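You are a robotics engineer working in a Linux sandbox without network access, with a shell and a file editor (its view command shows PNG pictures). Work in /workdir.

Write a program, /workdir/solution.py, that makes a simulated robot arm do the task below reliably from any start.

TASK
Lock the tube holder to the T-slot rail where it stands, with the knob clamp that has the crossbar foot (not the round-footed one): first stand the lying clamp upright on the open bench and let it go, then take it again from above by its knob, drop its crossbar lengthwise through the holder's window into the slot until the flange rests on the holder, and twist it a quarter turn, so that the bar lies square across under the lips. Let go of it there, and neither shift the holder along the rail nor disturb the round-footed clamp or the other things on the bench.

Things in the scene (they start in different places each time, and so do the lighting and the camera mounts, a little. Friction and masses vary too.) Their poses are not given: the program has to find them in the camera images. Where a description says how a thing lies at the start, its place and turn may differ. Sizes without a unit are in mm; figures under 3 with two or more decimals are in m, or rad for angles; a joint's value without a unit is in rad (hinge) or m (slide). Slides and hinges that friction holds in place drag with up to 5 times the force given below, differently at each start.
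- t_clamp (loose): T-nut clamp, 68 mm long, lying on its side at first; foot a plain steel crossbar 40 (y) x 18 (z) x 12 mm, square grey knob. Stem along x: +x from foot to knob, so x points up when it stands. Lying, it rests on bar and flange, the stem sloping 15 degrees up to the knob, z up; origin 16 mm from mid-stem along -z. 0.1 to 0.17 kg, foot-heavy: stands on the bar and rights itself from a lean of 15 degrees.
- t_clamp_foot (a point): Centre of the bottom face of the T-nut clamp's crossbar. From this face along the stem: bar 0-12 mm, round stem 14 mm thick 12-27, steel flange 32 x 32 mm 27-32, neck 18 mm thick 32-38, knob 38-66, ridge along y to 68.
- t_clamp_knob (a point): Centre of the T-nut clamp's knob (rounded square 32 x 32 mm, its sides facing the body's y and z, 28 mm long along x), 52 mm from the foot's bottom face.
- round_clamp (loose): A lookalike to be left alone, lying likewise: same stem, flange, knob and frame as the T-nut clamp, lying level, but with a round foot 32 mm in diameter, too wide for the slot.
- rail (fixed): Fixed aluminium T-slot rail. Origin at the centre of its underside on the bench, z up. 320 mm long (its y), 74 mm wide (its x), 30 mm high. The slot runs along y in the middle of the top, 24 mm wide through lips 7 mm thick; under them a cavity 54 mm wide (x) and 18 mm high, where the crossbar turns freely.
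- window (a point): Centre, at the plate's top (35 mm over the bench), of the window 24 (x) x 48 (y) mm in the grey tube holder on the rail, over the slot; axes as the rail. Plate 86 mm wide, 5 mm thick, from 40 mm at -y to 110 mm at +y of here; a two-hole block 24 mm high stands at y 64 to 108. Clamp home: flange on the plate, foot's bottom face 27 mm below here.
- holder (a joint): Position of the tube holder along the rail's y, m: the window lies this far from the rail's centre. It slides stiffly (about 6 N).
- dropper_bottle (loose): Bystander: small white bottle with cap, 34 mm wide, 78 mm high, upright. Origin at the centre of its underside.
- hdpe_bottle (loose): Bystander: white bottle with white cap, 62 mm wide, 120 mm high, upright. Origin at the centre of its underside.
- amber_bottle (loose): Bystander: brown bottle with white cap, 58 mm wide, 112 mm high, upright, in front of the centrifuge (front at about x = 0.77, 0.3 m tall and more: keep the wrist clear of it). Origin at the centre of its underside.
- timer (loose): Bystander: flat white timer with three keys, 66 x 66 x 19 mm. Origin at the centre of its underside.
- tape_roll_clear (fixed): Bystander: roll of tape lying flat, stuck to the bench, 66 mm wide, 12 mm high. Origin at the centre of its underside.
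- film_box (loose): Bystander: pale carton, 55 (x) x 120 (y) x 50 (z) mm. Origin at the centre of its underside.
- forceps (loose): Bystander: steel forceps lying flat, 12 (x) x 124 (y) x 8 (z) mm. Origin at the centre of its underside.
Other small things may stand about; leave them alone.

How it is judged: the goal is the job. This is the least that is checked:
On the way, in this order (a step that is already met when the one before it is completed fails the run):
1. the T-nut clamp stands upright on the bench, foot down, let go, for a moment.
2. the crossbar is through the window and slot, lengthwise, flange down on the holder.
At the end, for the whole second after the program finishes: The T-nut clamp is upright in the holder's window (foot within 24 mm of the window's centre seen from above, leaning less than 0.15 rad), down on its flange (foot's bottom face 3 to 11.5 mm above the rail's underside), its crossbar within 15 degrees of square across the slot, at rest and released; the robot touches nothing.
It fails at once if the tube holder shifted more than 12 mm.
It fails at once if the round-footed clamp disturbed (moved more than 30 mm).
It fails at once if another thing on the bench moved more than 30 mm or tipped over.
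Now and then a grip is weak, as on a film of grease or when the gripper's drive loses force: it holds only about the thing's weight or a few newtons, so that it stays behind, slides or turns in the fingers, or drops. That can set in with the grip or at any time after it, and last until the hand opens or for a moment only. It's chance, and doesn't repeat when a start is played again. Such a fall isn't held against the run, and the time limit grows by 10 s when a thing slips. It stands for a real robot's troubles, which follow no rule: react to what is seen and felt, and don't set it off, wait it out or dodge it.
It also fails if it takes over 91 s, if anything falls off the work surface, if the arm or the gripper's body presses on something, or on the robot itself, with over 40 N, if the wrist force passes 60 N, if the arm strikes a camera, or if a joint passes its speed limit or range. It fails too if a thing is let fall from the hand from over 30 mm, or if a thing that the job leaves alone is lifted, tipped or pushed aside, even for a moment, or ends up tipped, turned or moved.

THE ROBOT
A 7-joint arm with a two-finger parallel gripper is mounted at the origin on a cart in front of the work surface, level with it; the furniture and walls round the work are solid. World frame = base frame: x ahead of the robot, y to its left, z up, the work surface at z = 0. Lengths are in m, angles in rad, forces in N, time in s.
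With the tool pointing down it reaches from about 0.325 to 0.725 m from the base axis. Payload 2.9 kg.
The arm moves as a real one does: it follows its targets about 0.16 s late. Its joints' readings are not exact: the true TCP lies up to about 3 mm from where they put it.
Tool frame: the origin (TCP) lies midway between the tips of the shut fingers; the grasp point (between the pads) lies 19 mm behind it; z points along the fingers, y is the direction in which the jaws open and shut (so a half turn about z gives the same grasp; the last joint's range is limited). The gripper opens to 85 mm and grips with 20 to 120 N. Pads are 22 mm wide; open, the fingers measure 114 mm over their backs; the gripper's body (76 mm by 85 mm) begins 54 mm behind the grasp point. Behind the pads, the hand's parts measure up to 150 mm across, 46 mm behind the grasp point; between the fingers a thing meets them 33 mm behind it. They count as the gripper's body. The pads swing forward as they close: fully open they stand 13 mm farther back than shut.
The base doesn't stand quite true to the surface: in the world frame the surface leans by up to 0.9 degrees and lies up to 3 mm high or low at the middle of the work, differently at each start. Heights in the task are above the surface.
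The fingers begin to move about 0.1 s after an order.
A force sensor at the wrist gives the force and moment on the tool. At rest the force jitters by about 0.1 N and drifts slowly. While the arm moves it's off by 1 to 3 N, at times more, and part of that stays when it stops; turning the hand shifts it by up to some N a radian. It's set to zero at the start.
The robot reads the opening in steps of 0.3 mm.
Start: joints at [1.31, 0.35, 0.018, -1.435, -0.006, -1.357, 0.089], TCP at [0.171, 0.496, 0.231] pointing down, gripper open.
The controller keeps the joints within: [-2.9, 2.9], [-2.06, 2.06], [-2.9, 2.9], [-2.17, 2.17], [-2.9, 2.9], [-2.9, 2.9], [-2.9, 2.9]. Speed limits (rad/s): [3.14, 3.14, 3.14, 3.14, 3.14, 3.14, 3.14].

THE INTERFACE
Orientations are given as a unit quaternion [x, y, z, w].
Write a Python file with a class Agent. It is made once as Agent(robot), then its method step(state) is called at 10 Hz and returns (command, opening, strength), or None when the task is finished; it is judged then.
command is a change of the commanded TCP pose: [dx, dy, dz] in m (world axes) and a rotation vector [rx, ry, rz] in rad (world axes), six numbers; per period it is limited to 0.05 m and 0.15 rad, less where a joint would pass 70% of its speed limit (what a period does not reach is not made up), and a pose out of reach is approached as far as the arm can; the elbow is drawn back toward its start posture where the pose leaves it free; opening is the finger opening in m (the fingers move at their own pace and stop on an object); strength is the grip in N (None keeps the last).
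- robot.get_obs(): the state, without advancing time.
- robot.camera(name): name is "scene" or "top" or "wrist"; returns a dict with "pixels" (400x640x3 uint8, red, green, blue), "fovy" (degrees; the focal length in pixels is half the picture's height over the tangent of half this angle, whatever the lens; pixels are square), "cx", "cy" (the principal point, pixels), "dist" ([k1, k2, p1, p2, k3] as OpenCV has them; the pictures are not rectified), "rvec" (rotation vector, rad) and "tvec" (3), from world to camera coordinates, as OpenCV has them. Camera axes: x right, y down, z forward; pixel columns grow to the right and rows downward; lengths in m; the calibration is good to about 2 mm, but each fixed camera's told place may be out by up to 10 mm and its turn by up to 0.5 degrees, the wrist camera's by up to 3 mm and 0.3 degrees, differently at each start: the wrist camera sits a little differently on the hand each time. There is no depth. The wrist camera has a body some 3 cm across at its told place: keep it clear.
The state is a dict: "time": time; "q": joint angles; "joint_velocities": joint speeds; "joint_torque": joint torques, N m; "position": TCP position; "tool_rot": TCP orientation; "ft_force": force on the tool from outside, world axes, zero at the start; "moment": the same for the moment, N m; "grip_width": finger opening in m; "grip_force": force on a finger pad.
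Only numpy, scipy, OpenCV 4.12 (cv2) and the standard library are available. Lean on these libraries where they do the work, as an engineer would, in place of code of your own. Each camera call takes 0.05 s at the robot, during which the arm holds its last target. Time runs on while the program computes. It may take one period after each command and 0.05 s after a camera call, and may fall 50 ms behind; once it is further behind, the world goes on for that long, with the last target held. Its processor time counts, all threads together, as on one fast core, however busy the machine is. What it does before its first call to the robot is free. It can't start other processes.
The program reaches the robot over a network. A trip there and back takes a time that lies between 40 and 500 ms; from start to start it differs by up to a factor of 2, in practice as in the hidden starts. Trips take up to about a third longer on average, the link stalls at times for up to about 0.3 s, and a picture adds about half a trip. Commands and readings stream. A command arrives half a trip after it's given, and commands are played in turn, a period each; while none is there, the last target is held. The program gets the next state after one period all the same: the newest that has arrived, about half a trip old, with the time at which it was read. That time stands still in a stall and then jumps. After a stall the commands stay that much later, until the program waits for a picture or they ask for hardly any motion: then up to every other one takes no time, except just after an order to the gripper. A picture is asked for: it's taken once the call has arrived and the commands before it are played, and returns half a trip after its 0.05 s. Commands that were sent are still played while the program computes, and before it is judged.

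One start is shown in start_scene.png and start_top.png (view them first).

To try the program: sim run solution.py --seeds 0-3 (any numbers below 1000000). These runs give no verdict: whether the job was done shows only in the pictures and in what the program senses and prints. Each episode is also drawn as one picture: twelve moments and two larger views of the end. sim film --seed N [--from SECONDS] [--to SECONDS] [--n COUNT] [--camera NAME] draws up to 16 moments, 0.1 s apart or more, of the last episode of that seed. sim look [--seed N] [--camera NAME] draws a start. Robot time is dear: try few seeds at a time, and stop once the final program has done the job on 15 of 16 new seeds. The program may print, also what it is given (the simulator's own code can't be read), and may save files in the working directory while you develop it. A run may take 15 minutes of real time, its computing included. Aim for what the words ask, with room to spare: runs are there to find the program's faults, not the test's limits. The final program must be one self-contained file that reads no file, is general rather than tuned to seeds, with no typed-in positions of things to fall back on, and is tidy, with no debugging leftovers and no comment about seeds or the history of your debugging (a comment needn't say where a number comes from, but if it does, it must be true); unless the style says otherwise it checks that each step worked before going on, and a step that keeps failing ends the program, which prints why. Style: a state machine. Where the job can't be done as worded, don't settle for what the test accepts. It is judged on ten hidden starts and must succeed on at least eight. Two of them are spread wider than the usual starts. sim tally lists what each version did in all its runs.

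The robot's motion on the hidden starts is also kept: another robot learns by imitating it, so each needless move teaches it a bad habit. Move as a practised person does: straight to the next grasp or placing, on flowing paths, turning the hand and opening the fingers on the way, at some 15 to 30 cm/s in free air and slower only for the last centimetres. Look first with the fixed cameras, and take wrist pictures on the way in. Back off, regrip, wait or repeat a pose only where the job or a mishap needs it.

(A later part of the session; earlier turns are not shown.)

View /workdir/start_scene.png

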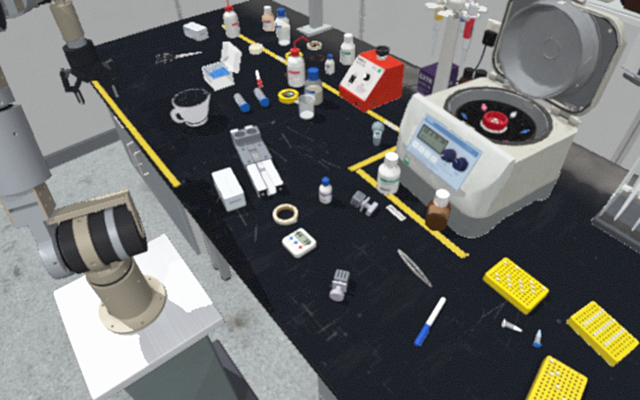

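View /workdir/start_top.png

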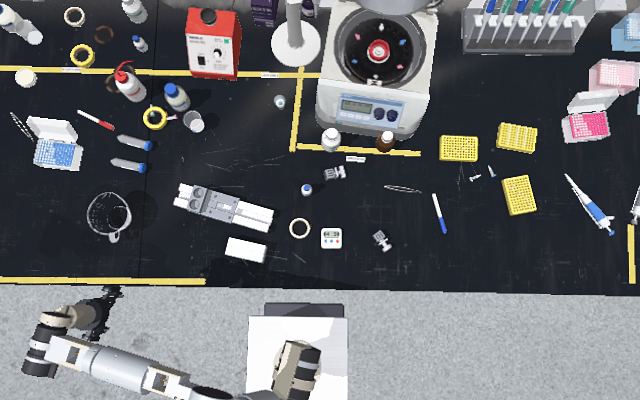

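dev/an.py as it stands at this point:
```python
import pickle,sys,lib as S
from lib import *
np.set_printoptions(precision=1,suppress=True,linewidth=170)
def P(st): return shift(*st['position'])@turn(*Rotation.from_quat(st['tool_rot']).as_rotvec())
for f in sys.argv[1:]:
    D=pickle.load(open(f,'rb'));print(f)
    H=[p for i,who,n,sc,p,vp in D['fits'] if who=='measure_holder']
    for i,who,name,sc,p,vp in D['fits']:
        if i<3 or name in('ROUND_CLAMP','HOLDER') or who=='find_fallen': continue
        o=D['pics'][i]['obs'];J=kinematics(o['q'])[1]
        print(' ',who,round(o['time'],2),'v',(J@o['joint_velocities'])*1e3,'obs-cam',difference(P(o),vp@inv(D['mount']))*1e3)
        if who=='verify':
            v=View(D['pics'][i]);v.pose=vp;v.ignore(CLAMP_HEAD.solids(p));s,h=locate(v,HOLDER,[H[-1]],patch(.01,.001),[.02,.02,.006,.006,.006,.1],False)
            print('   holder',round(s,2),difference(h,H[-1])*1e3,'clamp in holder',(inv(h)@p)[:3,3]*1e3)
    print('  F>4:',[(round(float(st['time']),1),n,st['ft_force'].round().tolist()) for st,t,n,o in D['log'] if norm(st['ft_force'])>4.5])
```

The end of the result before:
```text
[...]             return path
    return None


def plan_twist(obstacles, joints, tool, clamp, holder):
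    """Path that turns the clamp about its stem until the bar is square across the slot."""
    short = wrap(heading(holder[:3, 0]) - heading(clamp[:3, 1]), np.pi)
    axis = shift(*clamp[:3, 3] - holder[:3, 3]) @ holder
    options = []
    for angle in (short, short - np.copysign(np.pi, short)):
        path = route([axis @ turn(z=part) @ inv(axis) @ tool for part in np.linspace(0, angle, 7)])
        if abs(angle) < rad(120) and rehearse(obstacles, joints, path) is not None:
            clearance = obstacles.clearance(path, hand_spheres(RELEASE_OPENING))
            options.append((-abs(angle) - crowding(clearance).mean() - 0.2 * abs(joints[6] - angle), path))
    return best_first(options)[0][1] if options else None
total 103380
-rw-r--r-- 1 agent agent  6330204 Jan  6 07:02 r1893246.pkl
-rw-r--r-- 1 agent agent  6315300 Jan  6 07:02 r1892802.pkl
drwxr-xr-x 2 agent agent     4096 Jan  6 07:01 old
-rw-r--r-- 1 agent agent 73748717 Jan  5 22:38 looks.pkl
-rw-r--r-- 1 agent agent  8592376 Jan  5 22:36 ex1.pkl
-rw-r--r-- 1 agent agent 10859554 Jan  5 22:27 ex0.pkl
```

```bash
cd /workdir && sim film --seed 13 --from 22.7 --to 23.2 --n 4 --camera wrist; cat dev/tr.py; python3 dev/an.py data/r*.pkl | grep -v obs-cam; ls data/old
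```

```text
picture: /workdir/pics/part_11_13.png
import pickle,sys
from lib import *
np.set_printoptions(precision=1,suppress=True,linewidth=190)
D=pickle.load(open(sys.argv[1],'rb'))
for st,t,n,o in D['log']:
    if float(sys.argv[2])<st['time']<float(sys.argv[3]): print(f"{st['time']:.2f}",n,t[:3,3]*1e3,st['position']*1e3,st['ft_force'],f"{o*1e3:.0f} {st['grip_width']*1e3:.1f} {st['grip_force']:.0f}",(st['q']*1e3).round(),(st['joint_velocities']*1e3).round()[[0,2,4]])
data/r1892802.pkl
   holder 0.66 [ 0.7 -0.5 -0.4 -8.8 -0.6  1.9] clamp in holder [ 1.1 -4.1 22.8]
  F>4: [(11.6, 'set_down', [-1.0, 1.0, 5.0]), (11.7, 'set_down', [-2.0, 1.0, 7.0]), (11.8, 'set_down', [-1.0, 1.0, 8.0]), (11.9, 'set_down', [-1.0, 0.0, 7.0]), (14.9, 'carry', [-1.0, 0.0, 6.0]), (15.0, 'carry', [-1.0, 0.0, 7.0]), (15.1, 'carry', [-1.0, 0.0, 8.0]), (15.2, 'carry', [-1.0, 1.0, 9.0]), (23.0, 'twist', [-1.0, 0.0, 7.0]), (23.1, 'twist', [-1.0, 0.0, 9.0]), (23.2, 'twist', [-0.0, 0.0, 10.0]), (23.3, 'twist', [-0.0, 0.0, 10.0]), (23.4, 'twist', [1.0, 1.0, 8.0]), (23.5, 'twist', [1.0, 1.0, 5.0]), (23.6, 'twist', [0.0, 1.0, 5.0]), (23.7, 'twist', [-0.0, -0.0, 7.0]), (23.9, 'twist', [-1.0, -2.0, 5.0]), (24.0, 'twist', [-1.0, -2.0, 5.0]), (24.1, 'twist', [-2.0, -1.0, 7.0]), (24.2, 'twist', [-2.0, -1.0, 13.0]), (24.3, 'twist', [-3.0, -0.0, 15.0]), (24.3, 'twist', [-2.0, -2.0, 15.0]), (24.5, 'twist', [-2.0, -0.0, 14.0]), (24.6, 'twist', [-1.0, -1.0, 15.0]), (24.7, 'twist', [-1.0, -1.0, 14.0]), (24.8, 'twist', [-1.0, -1.0, 14.0]), (24.9, 'verify', [-0.0, -1.0, 14.0]), (25.0, 'verify', [-0.0, -1.0, 14.0]), (25.1, 'verify', [-0.0, -1.0, 14.0]), (25.2, 'verify', [-1.0, -0.0, 14.0])]
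data/r1893246.pkl
   holder 0.62 [ 0.1 -0.5  0.2 -0.2  3.7  0.4] clamp in holder [ 1.7  9.6 26.8]
  F>4: [(8.5, 'turn_upright', [-0.0, -0.0, 5.0]), (8.8, 'turn_upright', [-0.0, -0.0, 14.0]), (8.9, 'turn_upright', [-0.0, -1.0, 14.0]), (9.0, 'turn_upright', [0.0, -1.0, 10.0]), (13.9, 'set_down', [2.0, -0.0, 4.0]), (14.0, 'set_down', [2.0, 1.0, 7.0]), (14.1, 'set_down', [2.0, 2.0, 8.0]), (14.2, 'set_down', [2.0, 2.0, 8.0]), (14.3, 'set_down', [2.0, 2.0, 7.0]), (17.8, 'carry', [0.0, -0.0, 6.0]), (17.9, 'carry', [1.0, -0.0, 7.0]), (18.0, 'carry', [1.0, -0.0, 8.0]), (18.1, 'carry', [0.0, -0.0, 8.0]), (25.3, 'twist', [-2.0, 0.0, 7.0]), (25.4, 'twist', [-1.0, -0.0, 8.0]), (25.5, 'twist', [-1.0, 0.0, 7.0]), (25.6, 'twist', [1.0, -0.0, 7.0]), (25.7, 'twist', [1.0, -0.0, 6.0]), (26.4, 'twist', [0.0, -0.0, 5.0]), (26.5, 'twist', [1.0, 2.0, 10.0]), (26.6, 'twist', [-0.0, 2.0, 10.0]), (26.7, 'twist', [-0.0, 2.0, 11.0]), (26.8, 'twist', [1.0, 2.0, 11.0]), (26.9, 'twist', [0.0, 1.0, 11.0]), (27.0, 'twist', [0.0, 2.0, 10.0]), (27.1, 'twist', [0.0, 1.0, 10.0]), (27.2, 'verify', [0.0, 2.0, 10.0]), (27.3, 'verify', [0.0, 1.0, 10.0]), (27.4, 'verify', [-0.0, 3.0, 11.0])]
r1696411.pkl
r1700027.pkl
r1703049.pkl
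r1703356.pkl
r1822958.pkl
r1824041.pkl
r1824178.pkl
r1826459.pkl
r1835968.pkl
r1847173.pkl
r1852360.pkl
```

View /workdir/pics/part_11_13.png

```bash
cd /workdir && cat > dev/tw.py <<'E'
import pickle,sys
from lib import *
np.set_printoptions(precision=1,suppress=True,linewidth=200)
for f in sys.argv[1:]:
    D=pickle.load(open(f,'rb')); L=D['log']
    idx=[i for i,l in enumerate(L) if l[2]=='twist']
    if not idx: continue
    i0=idx[0]; p0=L[i0][1][:3,3]; print(f,p0*1e3)
    for st,t,n,o in L[i0-7:idx[-1]+8]:
        R=Rotation.from_quat(st['tool_rot']).as_matrix()
        print(f"{st['time']:.2f}",n[:3],(t[:3,3]-p0)*1e3,(st['position']-p0)*1e3,'F',st['ft_force'],'M',st['moment']*10,f"yaw {np.degrees(heading(t[:3,0])):.0f} {np.degrees(heading(R[:,0])):.0f} w {st['grip_width']*1e3:.1f}",((st['q']-L[i0][0]['q'])*1e3).round(1)[:6])
E
python3 dev/tw.py data/r*.pkl data/old/r1852360.pkl data/old/r1824041.pkl
```

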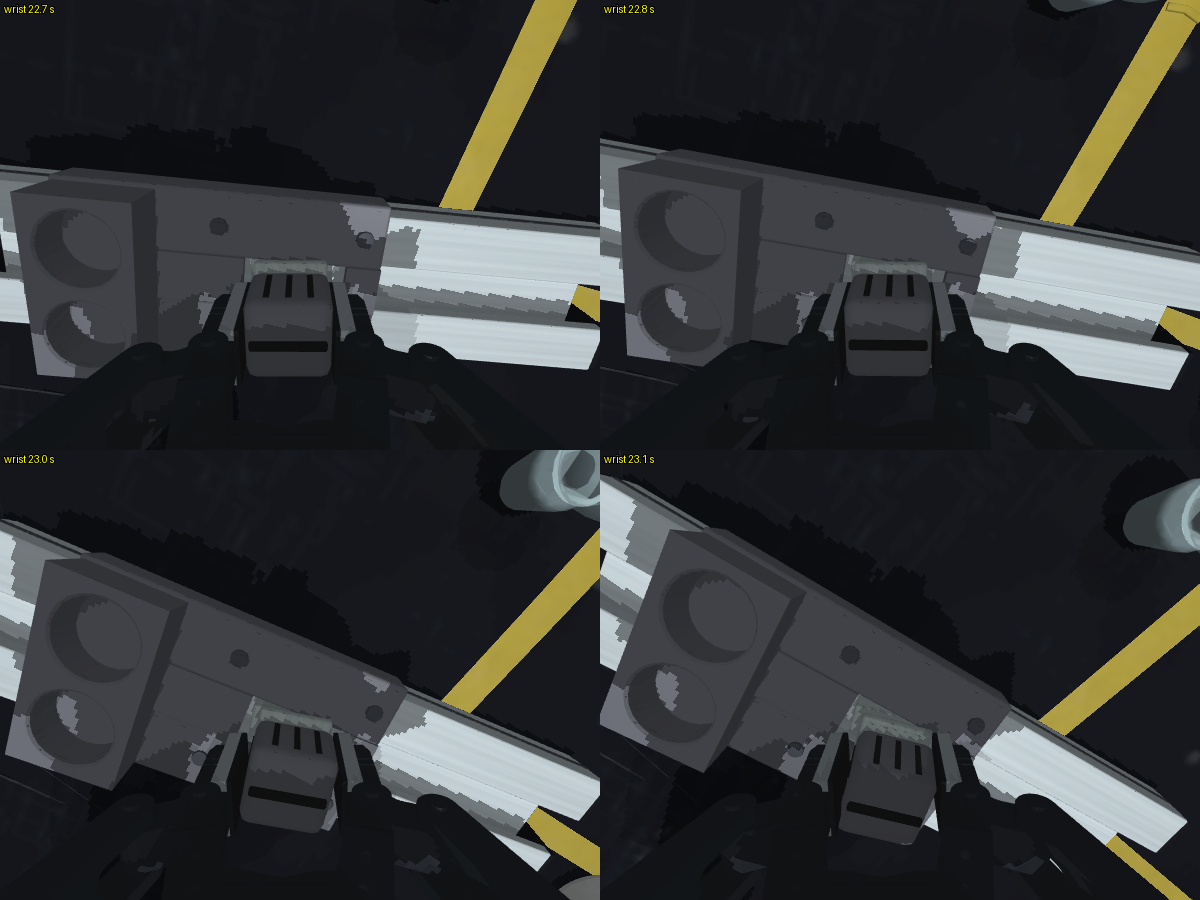

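```text
data/r1892802.pkl [595.  295.4  50.3]
22.27 ins [ 0.   0.  -5.4] [ 0.3 -0.  -2.1] F [-0.4 -0.3 -1.6] M [0.  0.2 0.1] yaw -14 -14 w 31.2 [-7.5 -4.7 12.9 -0.3 -8.6 -5.7]
22.38 ins [ 0.  0. -6.] [ 0.3 -0.  -2.8] F [-0.3 -0.1 -1.6] M [-0.1  0.2  0.1] yaw -14 -14 w 31.2 [-6.3 -3.8 10.7 -0.4 -7.  -4.5]
22.46 ins [ 0.   0.  -6.6] [ 0.3 -0.  -3.4] F [-0.5 -0.2 -1.8] M [-0.   0.1  0.1] yaw -14 -14 w 31.2 [-5.4 -2.9  9.2 -0.4 -5.9 -3.6]
22.56 ins [ 0.   0.  -7.2] [ 0.3 -0.  -4. ] F [-0.5 -0.1 -1.7] M [ 0.1  0.1 -0. ] yaw -14 -14 w 31.2 [-4.3 -2.   7.2 -0.5 -4.6 -2.4]
22.65 ins [ 0.   0.  -7.8] [ 0.3 -0.  -4.5] F [-0.4 -0.2 -1.6] M [0.1 0.1 0.1] yaw -14 -14 w 31.2 [-3.4 -1.3  5.5 -0.6 -3.4 -1.4]
22.76 ins [ 0.   0.  -8.4] [ 0.2 -0.1 -4.9] F [-0.7 -0.3 -0.2] M [0.2 0.6 0.1] yaw -14 -14 w 31.2 [-2.3 -0.6  3.6 -0.5 -2.1 -0.6]
22.88 ins [ 0.  0. -5.] [ 0.2 -0.1 -5. ] F [-0.6  0.1  3.8] M [0.4 1.1 0.1] yaw -14 -14 w 31.2 [-1.  -0.3  1.6 -0.3 -0.9 -0.3]
22.98 twi [0. 0. 0.] [ 0.3 -0.1 -5.1] F [-0.6  0.4  7.2] M [0.9 1.5 0.2] yaw -14 -14 w 31.2 [0. 0. 0. 0. 0. 0.]
23.07 twi [0. 0. 0.] [ 0.3 -0.  -5.1] F [-1.1  0.3  9.5] M [0.9 2.3 0.1] yaw -14 -14 w 31.2 [ 1.   0.2 -1.5  0.2  0.9  0.3]
23.18 twi [-0. -0.  0.] [ 0.3 -0.1 -5.1] F [-0.4  0.4 10.1] M [1.  1.4 0. ] yaw -13 -14 w 31.2 [ 2.   0.3 -3.1  0.2  1.7  0.6]
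23.27 twi [-0. -0.  0.] [ 0.3 -0.1 -5.1] F [-0.1  0.3 10. ] M [ 0.9  0.8 -0.1] yaw -10 -14 w 31.2 [ 2.6  0.3 -4.2  0.2  2.8  0.9]
23.38 twi [-0. -0.  0.] [ 0.2 -0.1 -5.1] F [1.2 0.9 7.8] M [ 1.8 -2.   0.1] yaw -4 -14 w 31.2 [ 2.9  0.5 -5.1  0.7  3.9  0.5]
23.47 twi [-0.1 -0.1  0. ] [-0.5 -0.5 -5. ] F [1.1 0.5 5.2] M [ 1.4 -1.9  0.1] yaw 3 -14 w 31.2 [ 3.   0.6 -5.6  1.1  4.9 -2.3]
23.57 twi [-0.1 -0.1  0. ] [-0.8 -0.7 -5. ] F [0.5 0.6 5.1] M [ 1.6 -1.5 -0.1] yaw 10 -14 w 31.2 [ 3.   0.6 -5.6  1.1  5.  -3.7]
23.66 twi [-0.1 -0.2  0. ] [-1.1 -0.6 -5.1] F [-0.4 -0.3  7.1] M [-1.3 -0.7 -0.3] yaw 17 -12 w 31.2 [ 0.3  0.5 -1.4  1.2  3.7 -5.3]
23.77 twi [-0.1 -0.2 -4. ] [-1.3 -0.3 -5. ] F [-0.5 -1.2  4.2] M [-2.5  0.6 -0.3] yaw 24 -7 w 31.2 [-8.  -0.  13.5  0.8 -6.6 -9.4]
23.88 twi [-0.1 -0.2 -4. ] [-1.1 -0.2 -5. ] F [-0.8 -2.1  4.8] M [-2.7  0.3 -0.2] yaw 31 -1 w 31.2 [-20.1  -2.4  34.2  -3.6 -21.5  -9.8]
23.97 twi [-0.1 -0.3 -4. ] [-1.1 -0.5 -5. ] F [-0.9 -1.8  4.6] M [-2.7  0.7 -0.3] yaw 38 5 w 31.2 [-31.7  -4.8  53.3  -8.4 -35.4 -10.3]
24.07 twi [-0.1 -0.3 -4. ] [-0.9 -1.2 -5. ] F [-2.3 -1.4  7.4] M [-2.5  1.7 -0.1] yaw 45 11 w 31.2 [-44.4  -7.3  73.5 -13.7 -50.5 -10.7]
24.17 twi [-0.1 -0.3 -4. ] [-0.3 -2.3 -5.2] F [-1.9 -1.  13. ] M [-2.5  2.9 -0.3] yaw 52 18 w 31.2 [-56.7  -9.4  92.6 -18.9 -66.3 -10.8]
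24.26 twi [-0.  -0.4 -4. ] [ 0.4 -3.4 -5.2] F [-2.5 -0.4 15.1] M [-2.2  2.9 -0.4] yaw 59 24 w 31.2 [-67.9 -11.1 109.3 -23.4 -80.1 -10.8]
24.32 twi [-0.  -0.4 -4. ] [ 0.9 -4.1 -5.2] F [-2.3 -1.7 15.5] M [-3.2  2.6 -0.4] yaw 66 29 w 31.2 [-76.1 -12.2 121.6 -26.6 -90.1 -10.8]
24.47 twi [ 0.  -0.4 -4. ] [ 2.2 -4.6 -5.2] F [-1.5 -0.4 14. ] M [-1.8  0.1 -0.4] yaw 72 39 w 31.2 [ -92.7  -14.   148.9  -32.4 -112.7  -10.5]
24.57 twi [ 0.  -0.5 -4. ] [ 2.9 -4.7 -5.2] F [-0.7 -1.  14.8] M [-2.2  0.8 -0.6] yaw 75 46 w 31.2 [-103.9  -14.9  167.4  -36.3 -127.2  -10.6]
24.66 twi [ 0.  -0.5 -4. ] [ 3.5 -4.9 -5.2] F [-0.9 -0.7 14. ] M [-1.8  0.2 -0.5] yaw 76 52 w 31.2 [-113.7  -15.6  183.8  -39.6 -140.2  -11.4]
24.76 twi [ 0.  -0.5 -5. ] [ 3.8 -5.2 -5.2] F [-0.7 -0.7 14.3] M [-1.9 -0.5 -0.4] yaw 76 59 w 31.2 [-123.8  -16.1  200.7  -42.8 -153.7  -13.3]
24.88 ver [ 0.  -0.5 -5. ] [ 4.1 -5.5 -5.2] F [-0.5 -1.3 13.6] M [-1.9 -1.3 -0.3] yaw 76 66 w 31.2 [-133.6  -16.4  216.4  -45.7 -165.2  -15.4]
24.97 ver [ 0.  -0.5 -5. ] [ 4.2 -5.7 -5.2] F [-0.3 -1.1 14.1] M [-2.  -1.4 -0.2] yaw 76 70 w 31.2 [-137.5  -16.4  222.6  -46.6 -169.7  -16.6]
25.07 ver [ 0.  -0.5 -5. ] [ 4.2 -5.8 -5.2] F [-0.3 -1.4 13.6] M [-2.5 -1.7 -0.2] yaw 76 73 w 31.2 [-137.9  -16.4  223.1  -46.6 -170.2  -16.9]
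25.17 ver [ 0.  -0.5 -5. ] [ 4.2 -6.  -5.2] F [-0.7 -0.1 14.2] M [-0.1 -1.4 -0.2] yaw 76 75 w 31.2 [-135.6  -16.4  219.9  -46.6 -169.7  -16.3]
25.24 ver [ 0.  -0.4 -2.1] [ 1.3 -4.6 -8. ] F [-0.9  0.7 -3.5] M [ 0.5  0.5 -0. ] yaw 76 75 w 38.3 [-132.6  -14.5  213.7  -48.5 -155.3  -13.6]
25.38 ver [ 0.1 -0.4  8.3] [-1.3 -4.3 -8.2] F [-0.6  0.6 -1.8] M [0.1 0.4 0. ] yaw 76 75 w 53.8 [-124.7  -14.9  203.4  -48.3 -146.3  -16.7]
25.46 ver [ 0.2 -0.3 23.5] [-1.  -2.9 -8. ] F [ 0.9  1.2 -0.7] M [ 0.9 -1.1 -0. ] yaw 76 76 w 54.1 [-119.8  -15.1  197.1  -47.2 -140.9  -13. ]
data/r1893246.pkl [700.   36.6  46.4]
24.63 ins [ 0.   0.  -4.9] [ 0.4 -0.1 -2. ] F [ 0.  -0.2 -1.2] M [-0.1 -0.2  0. ] yaw 6 6 w 31.2 [-6.8 -4.4 13.3  0.1 -9.5 -6.2]
24.74 ins [ 0.   0.  -5.5] [ 0.3 -0.1 -2.7] F [ 0.2 -0.1 -1.4] M [-0.1 -0.2 -0.1] yaw 6 6 w 31.2 [-5.6 -3.5 11.1 -0.1 -7.9 -5. ]
24.84 ins [ 0.   0.  -6.1] [ 0.3 -0.  -3.3] F [ 0.2 -0.1 -1.3] M [-0.2 -0.2 -0.1] yaw 6 6 w 31.2 [-4.6 -2.7  9.1 -0.2 -6.4 -3.9]
24.93 ins [ 0.   0.  -6.7] [ 0.3 -0.  -3.9] F [ 0.2 -0.1 -1.4] M [-0.1 -0.4  0.1] yaw 6 6 w 31.2 [-3.8 -1.9  7.3 -0.2 -5.1 -2.9]
25.04 ins [ 0.   0.  -7.3] [ 0.3 -0.  -4.5] F [ 0.2 -0.1 -1.4] M [-0.1 -0.2  0. ] yaw 6 6 w 31.2 [-2.8 -1.   5.3 -0.3 -3.5 -1.7]
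25.12 ins [ 0.   0.  -7.9] [ 0.3 -0.1 -4.9] F [-0.1  0.1  0. ] M [ 0.5  0.6 -0. ] yaw 6 6 w 31.2 [-2.1 -0.5  3.7 -0.3 -2.5 -1. ]
25.23 ins [ 0.  0. -5.] [ 0.3 -0.1 -5. ] F [-0.6  0.3  3. ] M [ 0.8  2.1 -0. ] yaw 6 6 w 31.2 [-1.1 -0.3  1.9 -0.1 -1.2 -0.5]
25.33 twi [0. 0. 0.] [ 0.3 -0.  -5.1] F [-1.5  0.2  6.5] M [ 0.9  4.5 -0. ] yaw 6 6 w 31.2 [0. 0. 0. 0. 0. 0.]
25.44 twi [0. 0. 0.] [ 0.4  0.  -5.1] F [-1.4 -0.1  8.1] M [0.8 4.9 0. ] yaw 6 6 w 31.2 [ 1.2  0.1 -1.9  0.2  1.   0.6]
25.54 twi [-0. -0.  0.] [ 0.4 -0.  -5.1] F [-0.5  0.   7.5] M [ 0.7  2.5 -0. ] yaw 7 6 w 31.2 [ 1.8  0.1 -3.2  0.2  2.   0.7]
25.63 twi [-0. -0.  0.] [ 0.3 -0.  -5. ] F [ 0.9 -0.3  7. ] M [ 0.3 -0.2 -0.1] yaw 11 6 w 31.2 [ 2.2  0.1 -4.1  0.4  2.9  0.8]
25.73 twi [-0. -0.  0.] [ 0.3 -0.  -5. ] F [ 1.  -0.1  5.5] M [ 0.3 -0.5 -0. ] yaw 17 6 w 31.2 [ 2.4  0.3 -4.9  0.7  4.   0.6]
25.82 twi [-0. -0.  0.] [-0.  -0.2 -5. ] F [ 1.4 -0.   3.5] M [ 0.5 -1.7 -0.1] yaw 23 6 w 31.2 [ 2.2  0.4 -5.   1.1  4.4 -0.9]
25.93 twi [-0.1 -0.1  0. ] [-1.3  0.2 -5. ] F [ 1.2 -0.9  2.8] M [-1.6 -1.   0. ] yaw 30 8 w 31.2 [ 1.4  0.5 -2.9  1.4  4.3 -5.5]
26.03 twi [-0.1 -0.1  0. ] [-1.1  1.1 -5.1] F [ 0.7 -0.   3.6] M [0.8 0.4 0. ] yaw 37 12 w 31.2 [-3.6  0.4  8.3  1.3 -2.7 -7.6]
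26.11 twi [-0.1 -0.1 -4. ] [-0.7  1.9 -5. ] F [ 1.  -0.   0.4] M [ 0.4  0.3 -0.2] yaw 44 16 w 31.2 [ -8.6   0.3  20.7   1.1 -12.6  -9.8]
26.23 twi [-0.1 -0.1 -4. ] [-0.2  3.4 -5.1] F [ 0.8 -0.1  0.9] M [ 0.8 -0.4 -0.1] yaw 51 24 w 31.2 [-18.2  -1.3  44.5  -2.7 -32.  -10.5]
26.33 twi [-0.1 -0.1 -4. ] [ 0.1  4.8 -5.1] F [0.7 0.5 1.3] M [ 0.8 -0.2 -0.2] yaw 58 30 w 31.2 [-25.8  -3.3  64.1  -7.4 -48.3 -10.5]
26.40 twi [-0.1 -0.2 -4. ] [ 0.2  5.7 -5.1] F [ 0.4 -0.1  4.7] M [ 1.3  0.3 -0.1] yaw 65 35 w 31.2 [-30.6  -4.6  76.8 -10.7 -59.4 -10.5]
26.53 twi [-0.1 -0.2 -4. ] [ 0.2  7.4 -5.2] F [0.5 1.8 9.9] M [ 3.7  1.7 -0.3] yaw 72 44 w 31.2 [-40.5  -6.9 101.7 -17.5 -80.3 -10.6]
26.64 twi [-0.1 -0.2 -4. ] [ 0.2  8.  -5.3] F [-0.2  2.  10.1] M [ 4.3  1.9 -0.6] yaw 79 52 w 31.2 [-49.6  -8.8 121.3 -23.  -96.1 -10.8]
26.72 twi [-0.1 -0.2 -4. ] [ 0.2  8.4 -5.3] F [-0.   2.3 10.8] M [ 4.5  2.  -0.6] yaw 86 57 w 31.2 [ -55.7  -10.   134.3  -26.7 -106.7  -11.1]
26.83 twi [-0.1 -0.3 -4. ] [ 0.2  8.5 -5.3] F [ 0.6  1.7 10.9] M [ 4.2  2.  -0.5] yaw 92 65 w 31.2 [ -65.3  -11.8  153.7  -32.4 -123.   -11.7]
26.93 twi [-0.1 -0.3 -4. ] [ 0.2  8.3 -5.3] F [ 0.4  0.6 10.9] M [ 3.5  2.  -0.5] yaw 95 72 w 31.2 [ -73.4  -13.1  169.4  -37.1 -136.5  -11.9]
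27.04 twi [-0.1 -0.3 -4. ] [ 0.3  7.9 -5.3] F [ 0.   2.  10.2] M [ 3.3  1.6 -0.4] yaw 96 80 w 31.2 [ -81.9  -14.4  185.5  -42.2 -150.3  -11.9]
27.12 twi [-0.1 -0.3 -5. ] [ 0.4  7.8 -5.3] F [ 0.1  1.4 10.4] M [ 3.2  1.4 -0.5] yaw 96 85 w 31.2 [ -87.6  -15.4  196.3  -45.7 -159.4  -11.9]
27.23 ver [-0.1 -0.3 -5. ] [ 0.4  7.7 -5.3] F [ 0.4  1.7 10.4] M [ 3.3  1.1 -0.6] yaw 96 90 w 31.2 [ -92.2  -16.1  204.9  -48.7 -166.7  -11.8]
27.33 ver [-0.1 -0.3 -5. ] [ 0.4  7.7 -5.3] F [ 0.2  1.4 10.3] M [ 2.9  0.9 -0.5] yaw 96 94 w 31.2 [ -92.7  -16.4  206.1  -49.3 -167.9  -11.7]
27.43 ver [-0.1 -0.3 -5. ] [ 0.4  7.5 -5.3] F [-0.2  2.9 11.3] M [ 6.3  2.  -0.6] yaw 96 95 w 31.2 [ -91.6  -16.4  204.2  -49.3 -167.5  -11.2]
27.53 ver [-0.1 -0.3 -2.2] [-0.2  5.9 -7.3] F [-0.3  1.3 -2.3] M [ 0.8 -0.1 -0. ] yaw 96 96 w 38.3 [ -88.2  -14.7  194.8  -50.6 -163.2   -7.6]
27.63 ver [-0.  -0.2  8.1] [-1.3 -1.5 -7.3] F [ 0.1 -0.4 -0.2] M [ 0.1 -0.5 -0.1] yaw 96 96 w 52.9 [ -87.9  -15.3  179.1  -50.4 -157.    -8.7]
27.67 ver [ 0.1 -0.2 22.9] [-1.7 -3.2 -7.7] F [-0.3 -0.2 -1.6] M [0.3 0.1 0.1] yaw 96 96 w 53.8 [ -89.5  -15.   176.7  -50.6 -154.1   -8.5]
27.67 ver [ 0.1 -0.2 33.1] [-1.7 -3.2 -7.7] F [-0.3 -0.2 -1.6] M [0.3 0.1 0.1] yaw 96 96 w 53.8 [ -89.5  -15.   176.7  -50.6 -154.1   -8.5]
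data/old/r1852360.pkl [700.8  36.7  42.9]
22.84 ins [ 0.   0.  -1.8] [ 0.4 -0.   1.3] F [ 0.4 -0.2 -1. ] M [-0.1 -0.1  0. ] yaw 6 6 w 31.2 [-6.5 -4.4 12.7  0.2 -9.  -6.4]
22.96 ins [ 0.   0.  -2.4] [ 0.4 -0.   0.6] F [ 0.6 -0.2 -1.4] M [-0.  -0.1  0. ] yaw 6 6 w 31.2 [-5.4 -3.4 10.4  0.  -7.3 -5.1]
23.06 ins [ 0.  0. -3.] [ 0.3 -0.1 -0.1] F [ 0.3 -0.3 -1.5] M [-0.1 -0.1 -0.1] yaw 6 6 w 31.2 [-4.4 -2.6  8.4 -0.1 -5.9 -4. ]
23.15 ins [ 0.   0.  -3.6] [ 0.3  0.  -0.7] F [ 0.2 -0.  -1.5] M [-0.1 -0.2  0.1] yaw 6 6 w 31.2 [-3.6 -1.8  6.8 -0.2 -4.6 -3. ]
23.25 ins [ 0.   0.  -4.2] [ 0.3 -0.  -1.3] F [ 0.1 -0.3 -1.7] M [-0.1 -0.1  0. ] yaw 6 6 w 31.2 [-2.7 -1.   5.  -0.3 -3.2 -1.9]
23.36 ins [ 0.   0.  -4.8] [ 0.3 -0.  -1.6] F [-0.2 -0.1  0.9] M [ 0.5  1.  -0. ] yaw 6 6 w 31.2 [-1.8 -0.4  3.1 -0.3 -1.9 -1.1]
23.45 ins [ 0.   0.  -1.7] [ 0.3 -0.1 -1.7] F [-0.9 -0.   3.6] M [0.8 2.9 0.1] yaw 6 6 w 31.2 [-1.  -0.2  1.5 -0.1 -0.9 -0.7]
23.54 twi [0. 0. 0.] [ 0.4  0.  -1.8] F [-1.3 -0.2  6.7] M [ 0.9  4.1 -0.1] yaw 6 6 w 31.2 [0. 0. 0. 0. 0. 0.]
23.64 twi [-0.  0.  0.] [ 0.4 -0.  -1.8] F [-2.  -0.1  8.8] M [ 0.8  5.6 -0.1] yaw 7 6 w 31.2 [ 1.   0.1 -1.7  0.1  0.9  0.4]
23.72 twi [-0.  0.  0.] [ 0.4 -0.1 -1.8] F [-1.2 -0.2  8.5] M [0.8 4.5 0.1] yaw 11 6 w 31.2 [ 1.5  0.2 -2.8  0.2  1.6  0.6]
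23.84 twi [-0.1  0.1  0. ] [ 0.4 -0.  -1.8] F [-0.2 -0.3  8.1] M [0.6 1.9 0. ] yaw 17 6 w 31.2 [ 2.2  0.1 -4.1  0.2  2.7  0.8]
23.95 twi [-0.1  0.2  0. ] [ 0.4 -0.  -1.8] F [ 0.  -0.4  8. ] M [ 0.5  1.6 -0. ] yaw 23 6 w 31.2 [ 2.3  0.2 -4.4  0.2  3.   0.8]
24.04 twi [-0.2  0.2  0. ] [ 0.4  0.1 -1.8] F [ 1.5 -0.8  7.6] M [-1.1 -0.4 -0.2] yaw 30 7 w 31.2 [ 2.2  0.2 -3.8  0.3  2.8  0.6]
24.12 twi [-0.2  0.2  0. ] [ 0.4  0.8 -1.8] F [ 0.2 -0.3  9.7] M [ 0.9  2.1 -0.3] yaw 37 10 w 31.2 [-1.4  0.   3.3  0.3 -0.2 -0.9]
24.25 twi [-0.3  0.3  0. ] [ 1.2  2.  -1.9] F [-1.2  0.2 12.1] M [ 1.4  3.7 -0.1] yaw 44 16 w 31.2 [ -9.9  -0.2  23.2  -0.3 -15.6  -3. ]
24.35 twi [-0.4  0.3  0. ] [ 1.7  3.4 -2. ] F [ 0.1  0.  12.9] M [ 1.4  1.9 -0.3] yaw 51 22 w 31.2 [-17.7  -1.4  42.8  -3.4 -31.4  -3.6]
24.45 twi [-0.4  0.3  0. ] [ 1.9  5.2 -2. ] F [ 0.9  0.2 12.9] M [ 1.3  0.5 -0.2] yaw 58 29 w 31.2 [-25.7  -3.2  63.2  -7.5 -47.5  -4.2]
24.53 twi [-0.5  0.4  0. ] [ 1.9  6.8 -2. ] F [ 1.4 -0.1 12.4] M [ 1.1  0.6 -0.2] yaw 65 35 w 31.2 [-32.1  -4.7  80.  -11.2 -60.8  -5. ]
24.65 twi [-0.6  0.4  0. ] [ 1.9  8.5 -2. ] F [ 1.1  2.1 13.4] M [ 4.7  1.4 -0.5] yaw 72 43 w 31.2 [-42.6  -6.6 103.4 -16.2 -77.   -6.3]
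24.76 twi [-0.6  0.4  0. ] [ 1.7  9.8 -2. ] F [ 0.3  2.1 13. ] M [ 6.3  1.9 -0.7] yaw 79 51 w 31.2 [-52.   -8.1 124.2 -20.7 -92.   -8.1]
24.86 twi [-0.7  0.3  0. ] [ 1.5 10.5 -2. ] F [ 0.8  3.2 13. ] M [ 6.8  2.6 -0.7] yaw 86 57 w 31.2 [ -60.5   -9.3  142.3  -24.8 -105.7  -10. ]
24.94 twi [-0.8  0.3  0. ] [ 1.3 11.  -2. ] F [ 0.1  3.3 14. ] M [ 6.8  2.9 -0.8] yaw 92 63 w 31.2 [ -67.4  -10.2  156.8  -28.1 -116.8  -11.6]
25.06 twi [-0.8  0.3  0. ] [ 1. 11. -2.] F [ 0.4  3.3 14. ] M [ 6.3  2.8 -0.7] yaw 95 71 w 31.2 [ -77.   -11.2  175.9  -32.7 -132.3  -14.1]
25.14 twi [-0.8  0.3  0. ] [ 0.9 10.6 -2. ] F [ 0.5  2.9 13.5] M [ 5.2  2.4 -0.6] yaw 96 77 w 31.2 [ -83.8  -11.8  188.8  -35.8 -143.3  -15.6]
25.24 twi [-0.8  0.3 -1.4] [ 1.   9.9 -2.1] F [ 0.7  1.9 13.6] M [ 4.3  1.8 -0.5] yaw 96 84 w 31.2 [ -91.4  -12.4  202.5  -39.1 -155.3  -17. ]
25.35 ver [-0.8  0.3 -1.4] [ 1.   9.5 -2.1] F [ 0.4  2.2 13.1] M [ 4.   1.5 -0.6] yaw 96 90 w 31.2 [ -97.   -12.7  212.4  -41.5 -163.8  -17.9]
25.46 ver [-0.8  0.3 -1.4] [ 1.1  9.3 -2.1] F [ 0.7  1.5 12.9] M [ 3.4  1.4 -0.5] yaw 96 93 w 31.2 [ -98.2  -12.8  214.3  -42.  -165.6  -17.9]
25.56 ver [-0.8  0.3 -1.4] [ 1.2  9.2 -2.1] F [ 0.2  3.5 13.3] M [ 7.5  2.5 -0.8] yaw 96 95 w 31.2 [ -97.4  -12.8  212.9  -42.  -165.2  -17.4]
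25.65 ver [-0.8  0.3  1.5] [ 0.3  8.1 -3.7] F [ 0.1 -0.  -1.4] M [ 0.1 -0.4 -0.1] yaw 96 96 w 35.9 [ -94.   -11.5  205.5  -43.1 -162.5  -15.9]
25.74 ver [-0.7  0.1 11.8] [-1.1  0.7 -3.5] F [ 0.5 -0.1  2.1] M [ 0.1 -0.1  0. ] yaw 96 96 w 49.3 [ -92.9  -12.4  189.4  -43.1 -157.2  -18.1]
25.85 ver [-0.6 -0.1 26.8] [-2.3 -5.6 -4.1] F [ 1.  -0.5  1.7] M [-0.2 -0.5  0. ] yaw 96 95 w 54.1 [ -98.   -12.3  181.   -43.1 -148.9  -18.9]
25.93 ver [-0.5 -0.2 37.1] [-3.2 -5.4 -4.7] F [-0.4 -0.3 -0.6] M [-0.2  0.4  0.2] yaw 96 96 w 54.1 [ -94.9  -11.6  174.7  -42.5 -142.6  -19.7]
data/old/r1824041.pkl [544.4 126.2  43.7]
22.34 ins [ 0.   0.  -1.1] [0.5 0.  2.9] F [ 0.2 -0.3 -1. ] M [ 0.3  0.3 -0.1] yaw -16 -16 w 31.5 [-13.5  -9.1  19.1  -0.2 -11.5 -10. ]
22.43 ins [ 0.   0.  -1.8] [0.4 0.  2.2] F [ 0.3 -0.4 -1.1] M [ 0.3  0.1 -0.1] yaw -16 -16 w 31.5 [-11.6  -7.8  16.5  -0.2  -9.9  -8.7]
22.51 ins [ 0.   0.  -2.5] [ 0.3 -0.   1.6] F [ 0.2 -0.1 -0.9] M [ 0.3  0.  -0. ] yaw -16 -16 w 31.5 [-9.8 -6.6 13.9 -0.3 -8.4 -7.5]
22.64 ins [ 0.   0.  -3.2] [ 0.2 -0.1  0.5] F [-0.  -0.4 -1.3] M [ 0.1  0.2 -0.1] yaw -16 -16 w 31.5 [-7.1 -4.6 10.1 -0.2 -6.  -5.5]
22.74 ins [ 0.   0.  -3.8] [ 0.2 -0.1 -0.2] F [-0.2 -0.1 -1.4] M [ 0.2  0.1 -0. ] yaw -16 -16 w 31.5 [-5.1 -3.2  7.3 -0.2 -4.2 -4.1]
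22.81 ins [ 0.   0.  -4.5] [ 0.2 -0.1 -0.6] F [-0.  -0.   0.4] M [ 0. -0.  0.] yaw -16 -16 w 31.5 [-3.8 -2.3  5.5 -0.2 -3.2 -3.1]
22.93 ins [ 0.  0. -1.] [ 0.4 -0.2 -1. ] F [-0.2 -0.2  3.1] M [ 0.5 -0.2  0. ] yaw -16 -16 w 31.5 [-1.6 -1.4  2.3 -0.  -1.5 -1.5]
23.02 twi [0. 0. 0.] [ 0.4 -0.2 -1.7] F [0.  0.2 3.1] M [ 0.6 -0.3 -0. ] yaw -16 -16 w 31.5 [0. 0. 0. 0. 0. 0.]
23.13 twi [-0. -0. -0.] [ 0.3 -0.1 -2.7] F [-0.1 -0.1  3. ] M [ 0.5 -0.3 -0. ] yaw -15 -16 w 31.5 [ 2.   1.8 -2.7  0.   1.9  1.7]
23.23 twi [-0.  -0.1 -0. ] [ 0.2 -0.2 -3.4] F [ 0.1 -0.1  2.8] M [ 0.6 -0.4 -0.2] yaw -12 -16 w 31.8 [ 3.6  3.1 -5.  -0.   3.4  2.9]
23.34 twi [-0.  -0.2 -0. ] [ 0.2 -0.1 -3.3] F [ 0.2 -0.4  1.6] M [-0.  -0.7 -0. ] yaw -6 -16 w 31.8 [ 5.2  3.2 -7.3 -0.   5.2  3.7]
23.43 twi [-0.  -0.4 -0. ] [-0.2 -0.2 -3.3] F [ 0.3 -0.   1.5] M [ 0.6 -1.2 -0.1] yaw 1 -16 w 31.8 [ 6.2  3.2 -8.8  0.   6.6  2.8]
23.52 twi [ 0.  -0.5 -0. ] [-1.2 -0.3 -3.3] F [0.7 0.3 1.5] M [ 1.  -1.  -0.1] yaw 8 -16 w 31.8 [ 6.5  3.1 -8.9  0.   7.1 -0.3]
23.57 twi [ 0.  -0.7 -0. ] [-1.5 -0.5 -3.3] F [0.6 0.2 1.7] M [ 1.  -1.  -0.1] yaw 15 -15 w 31.8 [ 6.3  3.1 -8.8  0.   7.1 -1.4]
23.57 twi [ 0.1 -0.8 -0. ] [-1.5 -0.5 -3.3] F [0.6 0.2 1.7] M [ 1.  -1.  -0.1] yaw 22 -15 w 31.8 [ 6.3  3.1 -8.8  0.   7.1 -1.4]
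23.84 twi [ 0.2 -0.9 -0. ] [-0.5  0.8 -2.6] F [ 0.  -0.3 -1.1] M [ 0.2  0.3 -0.2] yaw 29 -4 w 31.8 [-24.5  -2.6  29.8  -4.   -7.6  -3.1]
23.94 twi [ 0.3 -1.  -0. ] [-0.7  0.6 -2.6] F [-0.   0.  -1.2] M [ 0.2  0.1 -0. ] yaw 36 -1 w 31.8 [-34.3  -4.7  41.8  -7.2 -13.6  -3.1]
24.00 twi [ 0.4 -1.2 -0. ] [-0.9  0.7 -2.7] F [-0.2  0.8 -1.3] M [0.1 0.2 0. ] yaw 43 1 w 31.8 [-40.7  -6.   50.   -9.2 -17.5  -3.1]
24.10 twi [ 0.5 -1.3 -0. ] [-1.1  0.6 -2.7] F [ 0.1 -0.2 -1.5] M [-0.1  0.2 -0. ] yaw 50 7 w 31.8 [-55.8  -8.9  68.7 -13.7 -26.3  -3.1]
24.23 twi [ 0.6 -1.3 -0. ] [-1.1  0.3 -2.7] F [-0.  -0.2 -1.2] M [-0.1  0.1  0.1] yaw 57 15 w 31.8 [-78.4 -12.7  96.1 -19.7 -38.9  -3.1]
24.33 twi [ 0.7 -1.4 -0. ] [-0.8  0.2 -2.7] F [-0.2 -0.2 -1.1] M [-0.   0.   0.1] yaw 63 22 w 31.8 [-98.7 -15.5 120.6 -24.3 -49.8  -3.2]
24.43 twi [ 0.8 -1.5 -0. ] [-0.4  0.2 -2.7] F [ 0.1  0.6 -1.1] M [ 0.1  0.2 -0. ] yaw 69 28 w 31.8 [-115.7  -17.4  141.1  -27.8  -58.7   -3.2]
24.52 twi [ 0.9 -1.5 -0. ] [ 0.3  0.3 -2.7] F [ 0.5  0.5 -1.6] M [-0.1  0.2  0.1] yaw 73 35 w 31.8 [-133.7  -19.   162.9  -31.   -68.1   -3.2]
24.62 twi [ 0.9 -1.5 -0. ] [ 0.4  0.3 -2.7] F [ 0.6 -0.  -1.4] M [-0.2  0.3  0.1] yaw 74 42 w 31.8 [-149.6  -20.   182.2  -33.3  -76.3   -5.4]
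24.73 twi [ 0.9 -1.5 -0. ] [ 0.5  0.2 -2.7] F [ 0.3  0.2 -1.4] M [-0.2  0.2  0. ] yaw 74 49 w 31.8 [-167.7  -20.6  204.3  -35.4  -85.8   -9.1]
24.83 ver [ 0.9 -1.5 -0. ] [ 0.6 -0.  -2.7] F [ 0.4 -0.1 -1.8] M [-0.1 -0.   0.1] yaw 74 57 w 31.8 [-184.8  -20.7  225.1  -36.8  -94.8  -13.3]
24.93 ver [ 0.9 -1.5 -0. ] [ 0.9 -1.  -2.5] F [ 0.2 -0.3 -1.1] M [-0.1  0.1 -0.1] yaw 74 63 w 31.8 [-198.2  -20.7  240.2  -37.4 -101.9  -17.4]
25.02 ver [ 0.9 -1.5 -0. ] [ 1.3 -3.6 -2.3] F [ 0.7  0.5 -1.3] M [ 0.1  0.1 -0. ] yaw 74 68 w 31.8 [-206.3  -20.7  245.7  -37.4 -106.   -20.6]
25.13 ver [ 0.9 -1.5 -0. ] [ 1.  -6.4 -2.3] F [-0.  -0.4 -1.2] M [-0.5  0.  -0.2] yaw 74 71 w 31.8 [-212.2  -20.7  247.6  -37.5 -106.9  -23.8]
25.24 ver [ 0.9 -1.5 -0. ] [ 0.9 -7.3 -2.3] F [ 0.2  0.3 -1.2] M [-0.2  0.2 -0.1] yaw 74 73 w 31.8 [-212.3  -20.8  246.2  -37.5 -106.9  -24.7]
25.33 ver [ 0.9 -1.4  3. ] [ 0.3 -6.9 -2.3] F [-0.2 -0.   0.7] M [-0.2 -0.1 -0.1] yaw 74 73 w 38.9 [-206.8  -20.9  240.7  -37.3 -104.6  -24.8]
25.41 ver [ 1.  -1.1 13.9] [-0.6 -5.4 -2.2] F [-0.4  0.1  0.4] M [-0.   0.1 -0. ] yaw 74 74 w 49.9 [-199.9  -20.8  234.8  -36.1  -99.6  -25.7]
```

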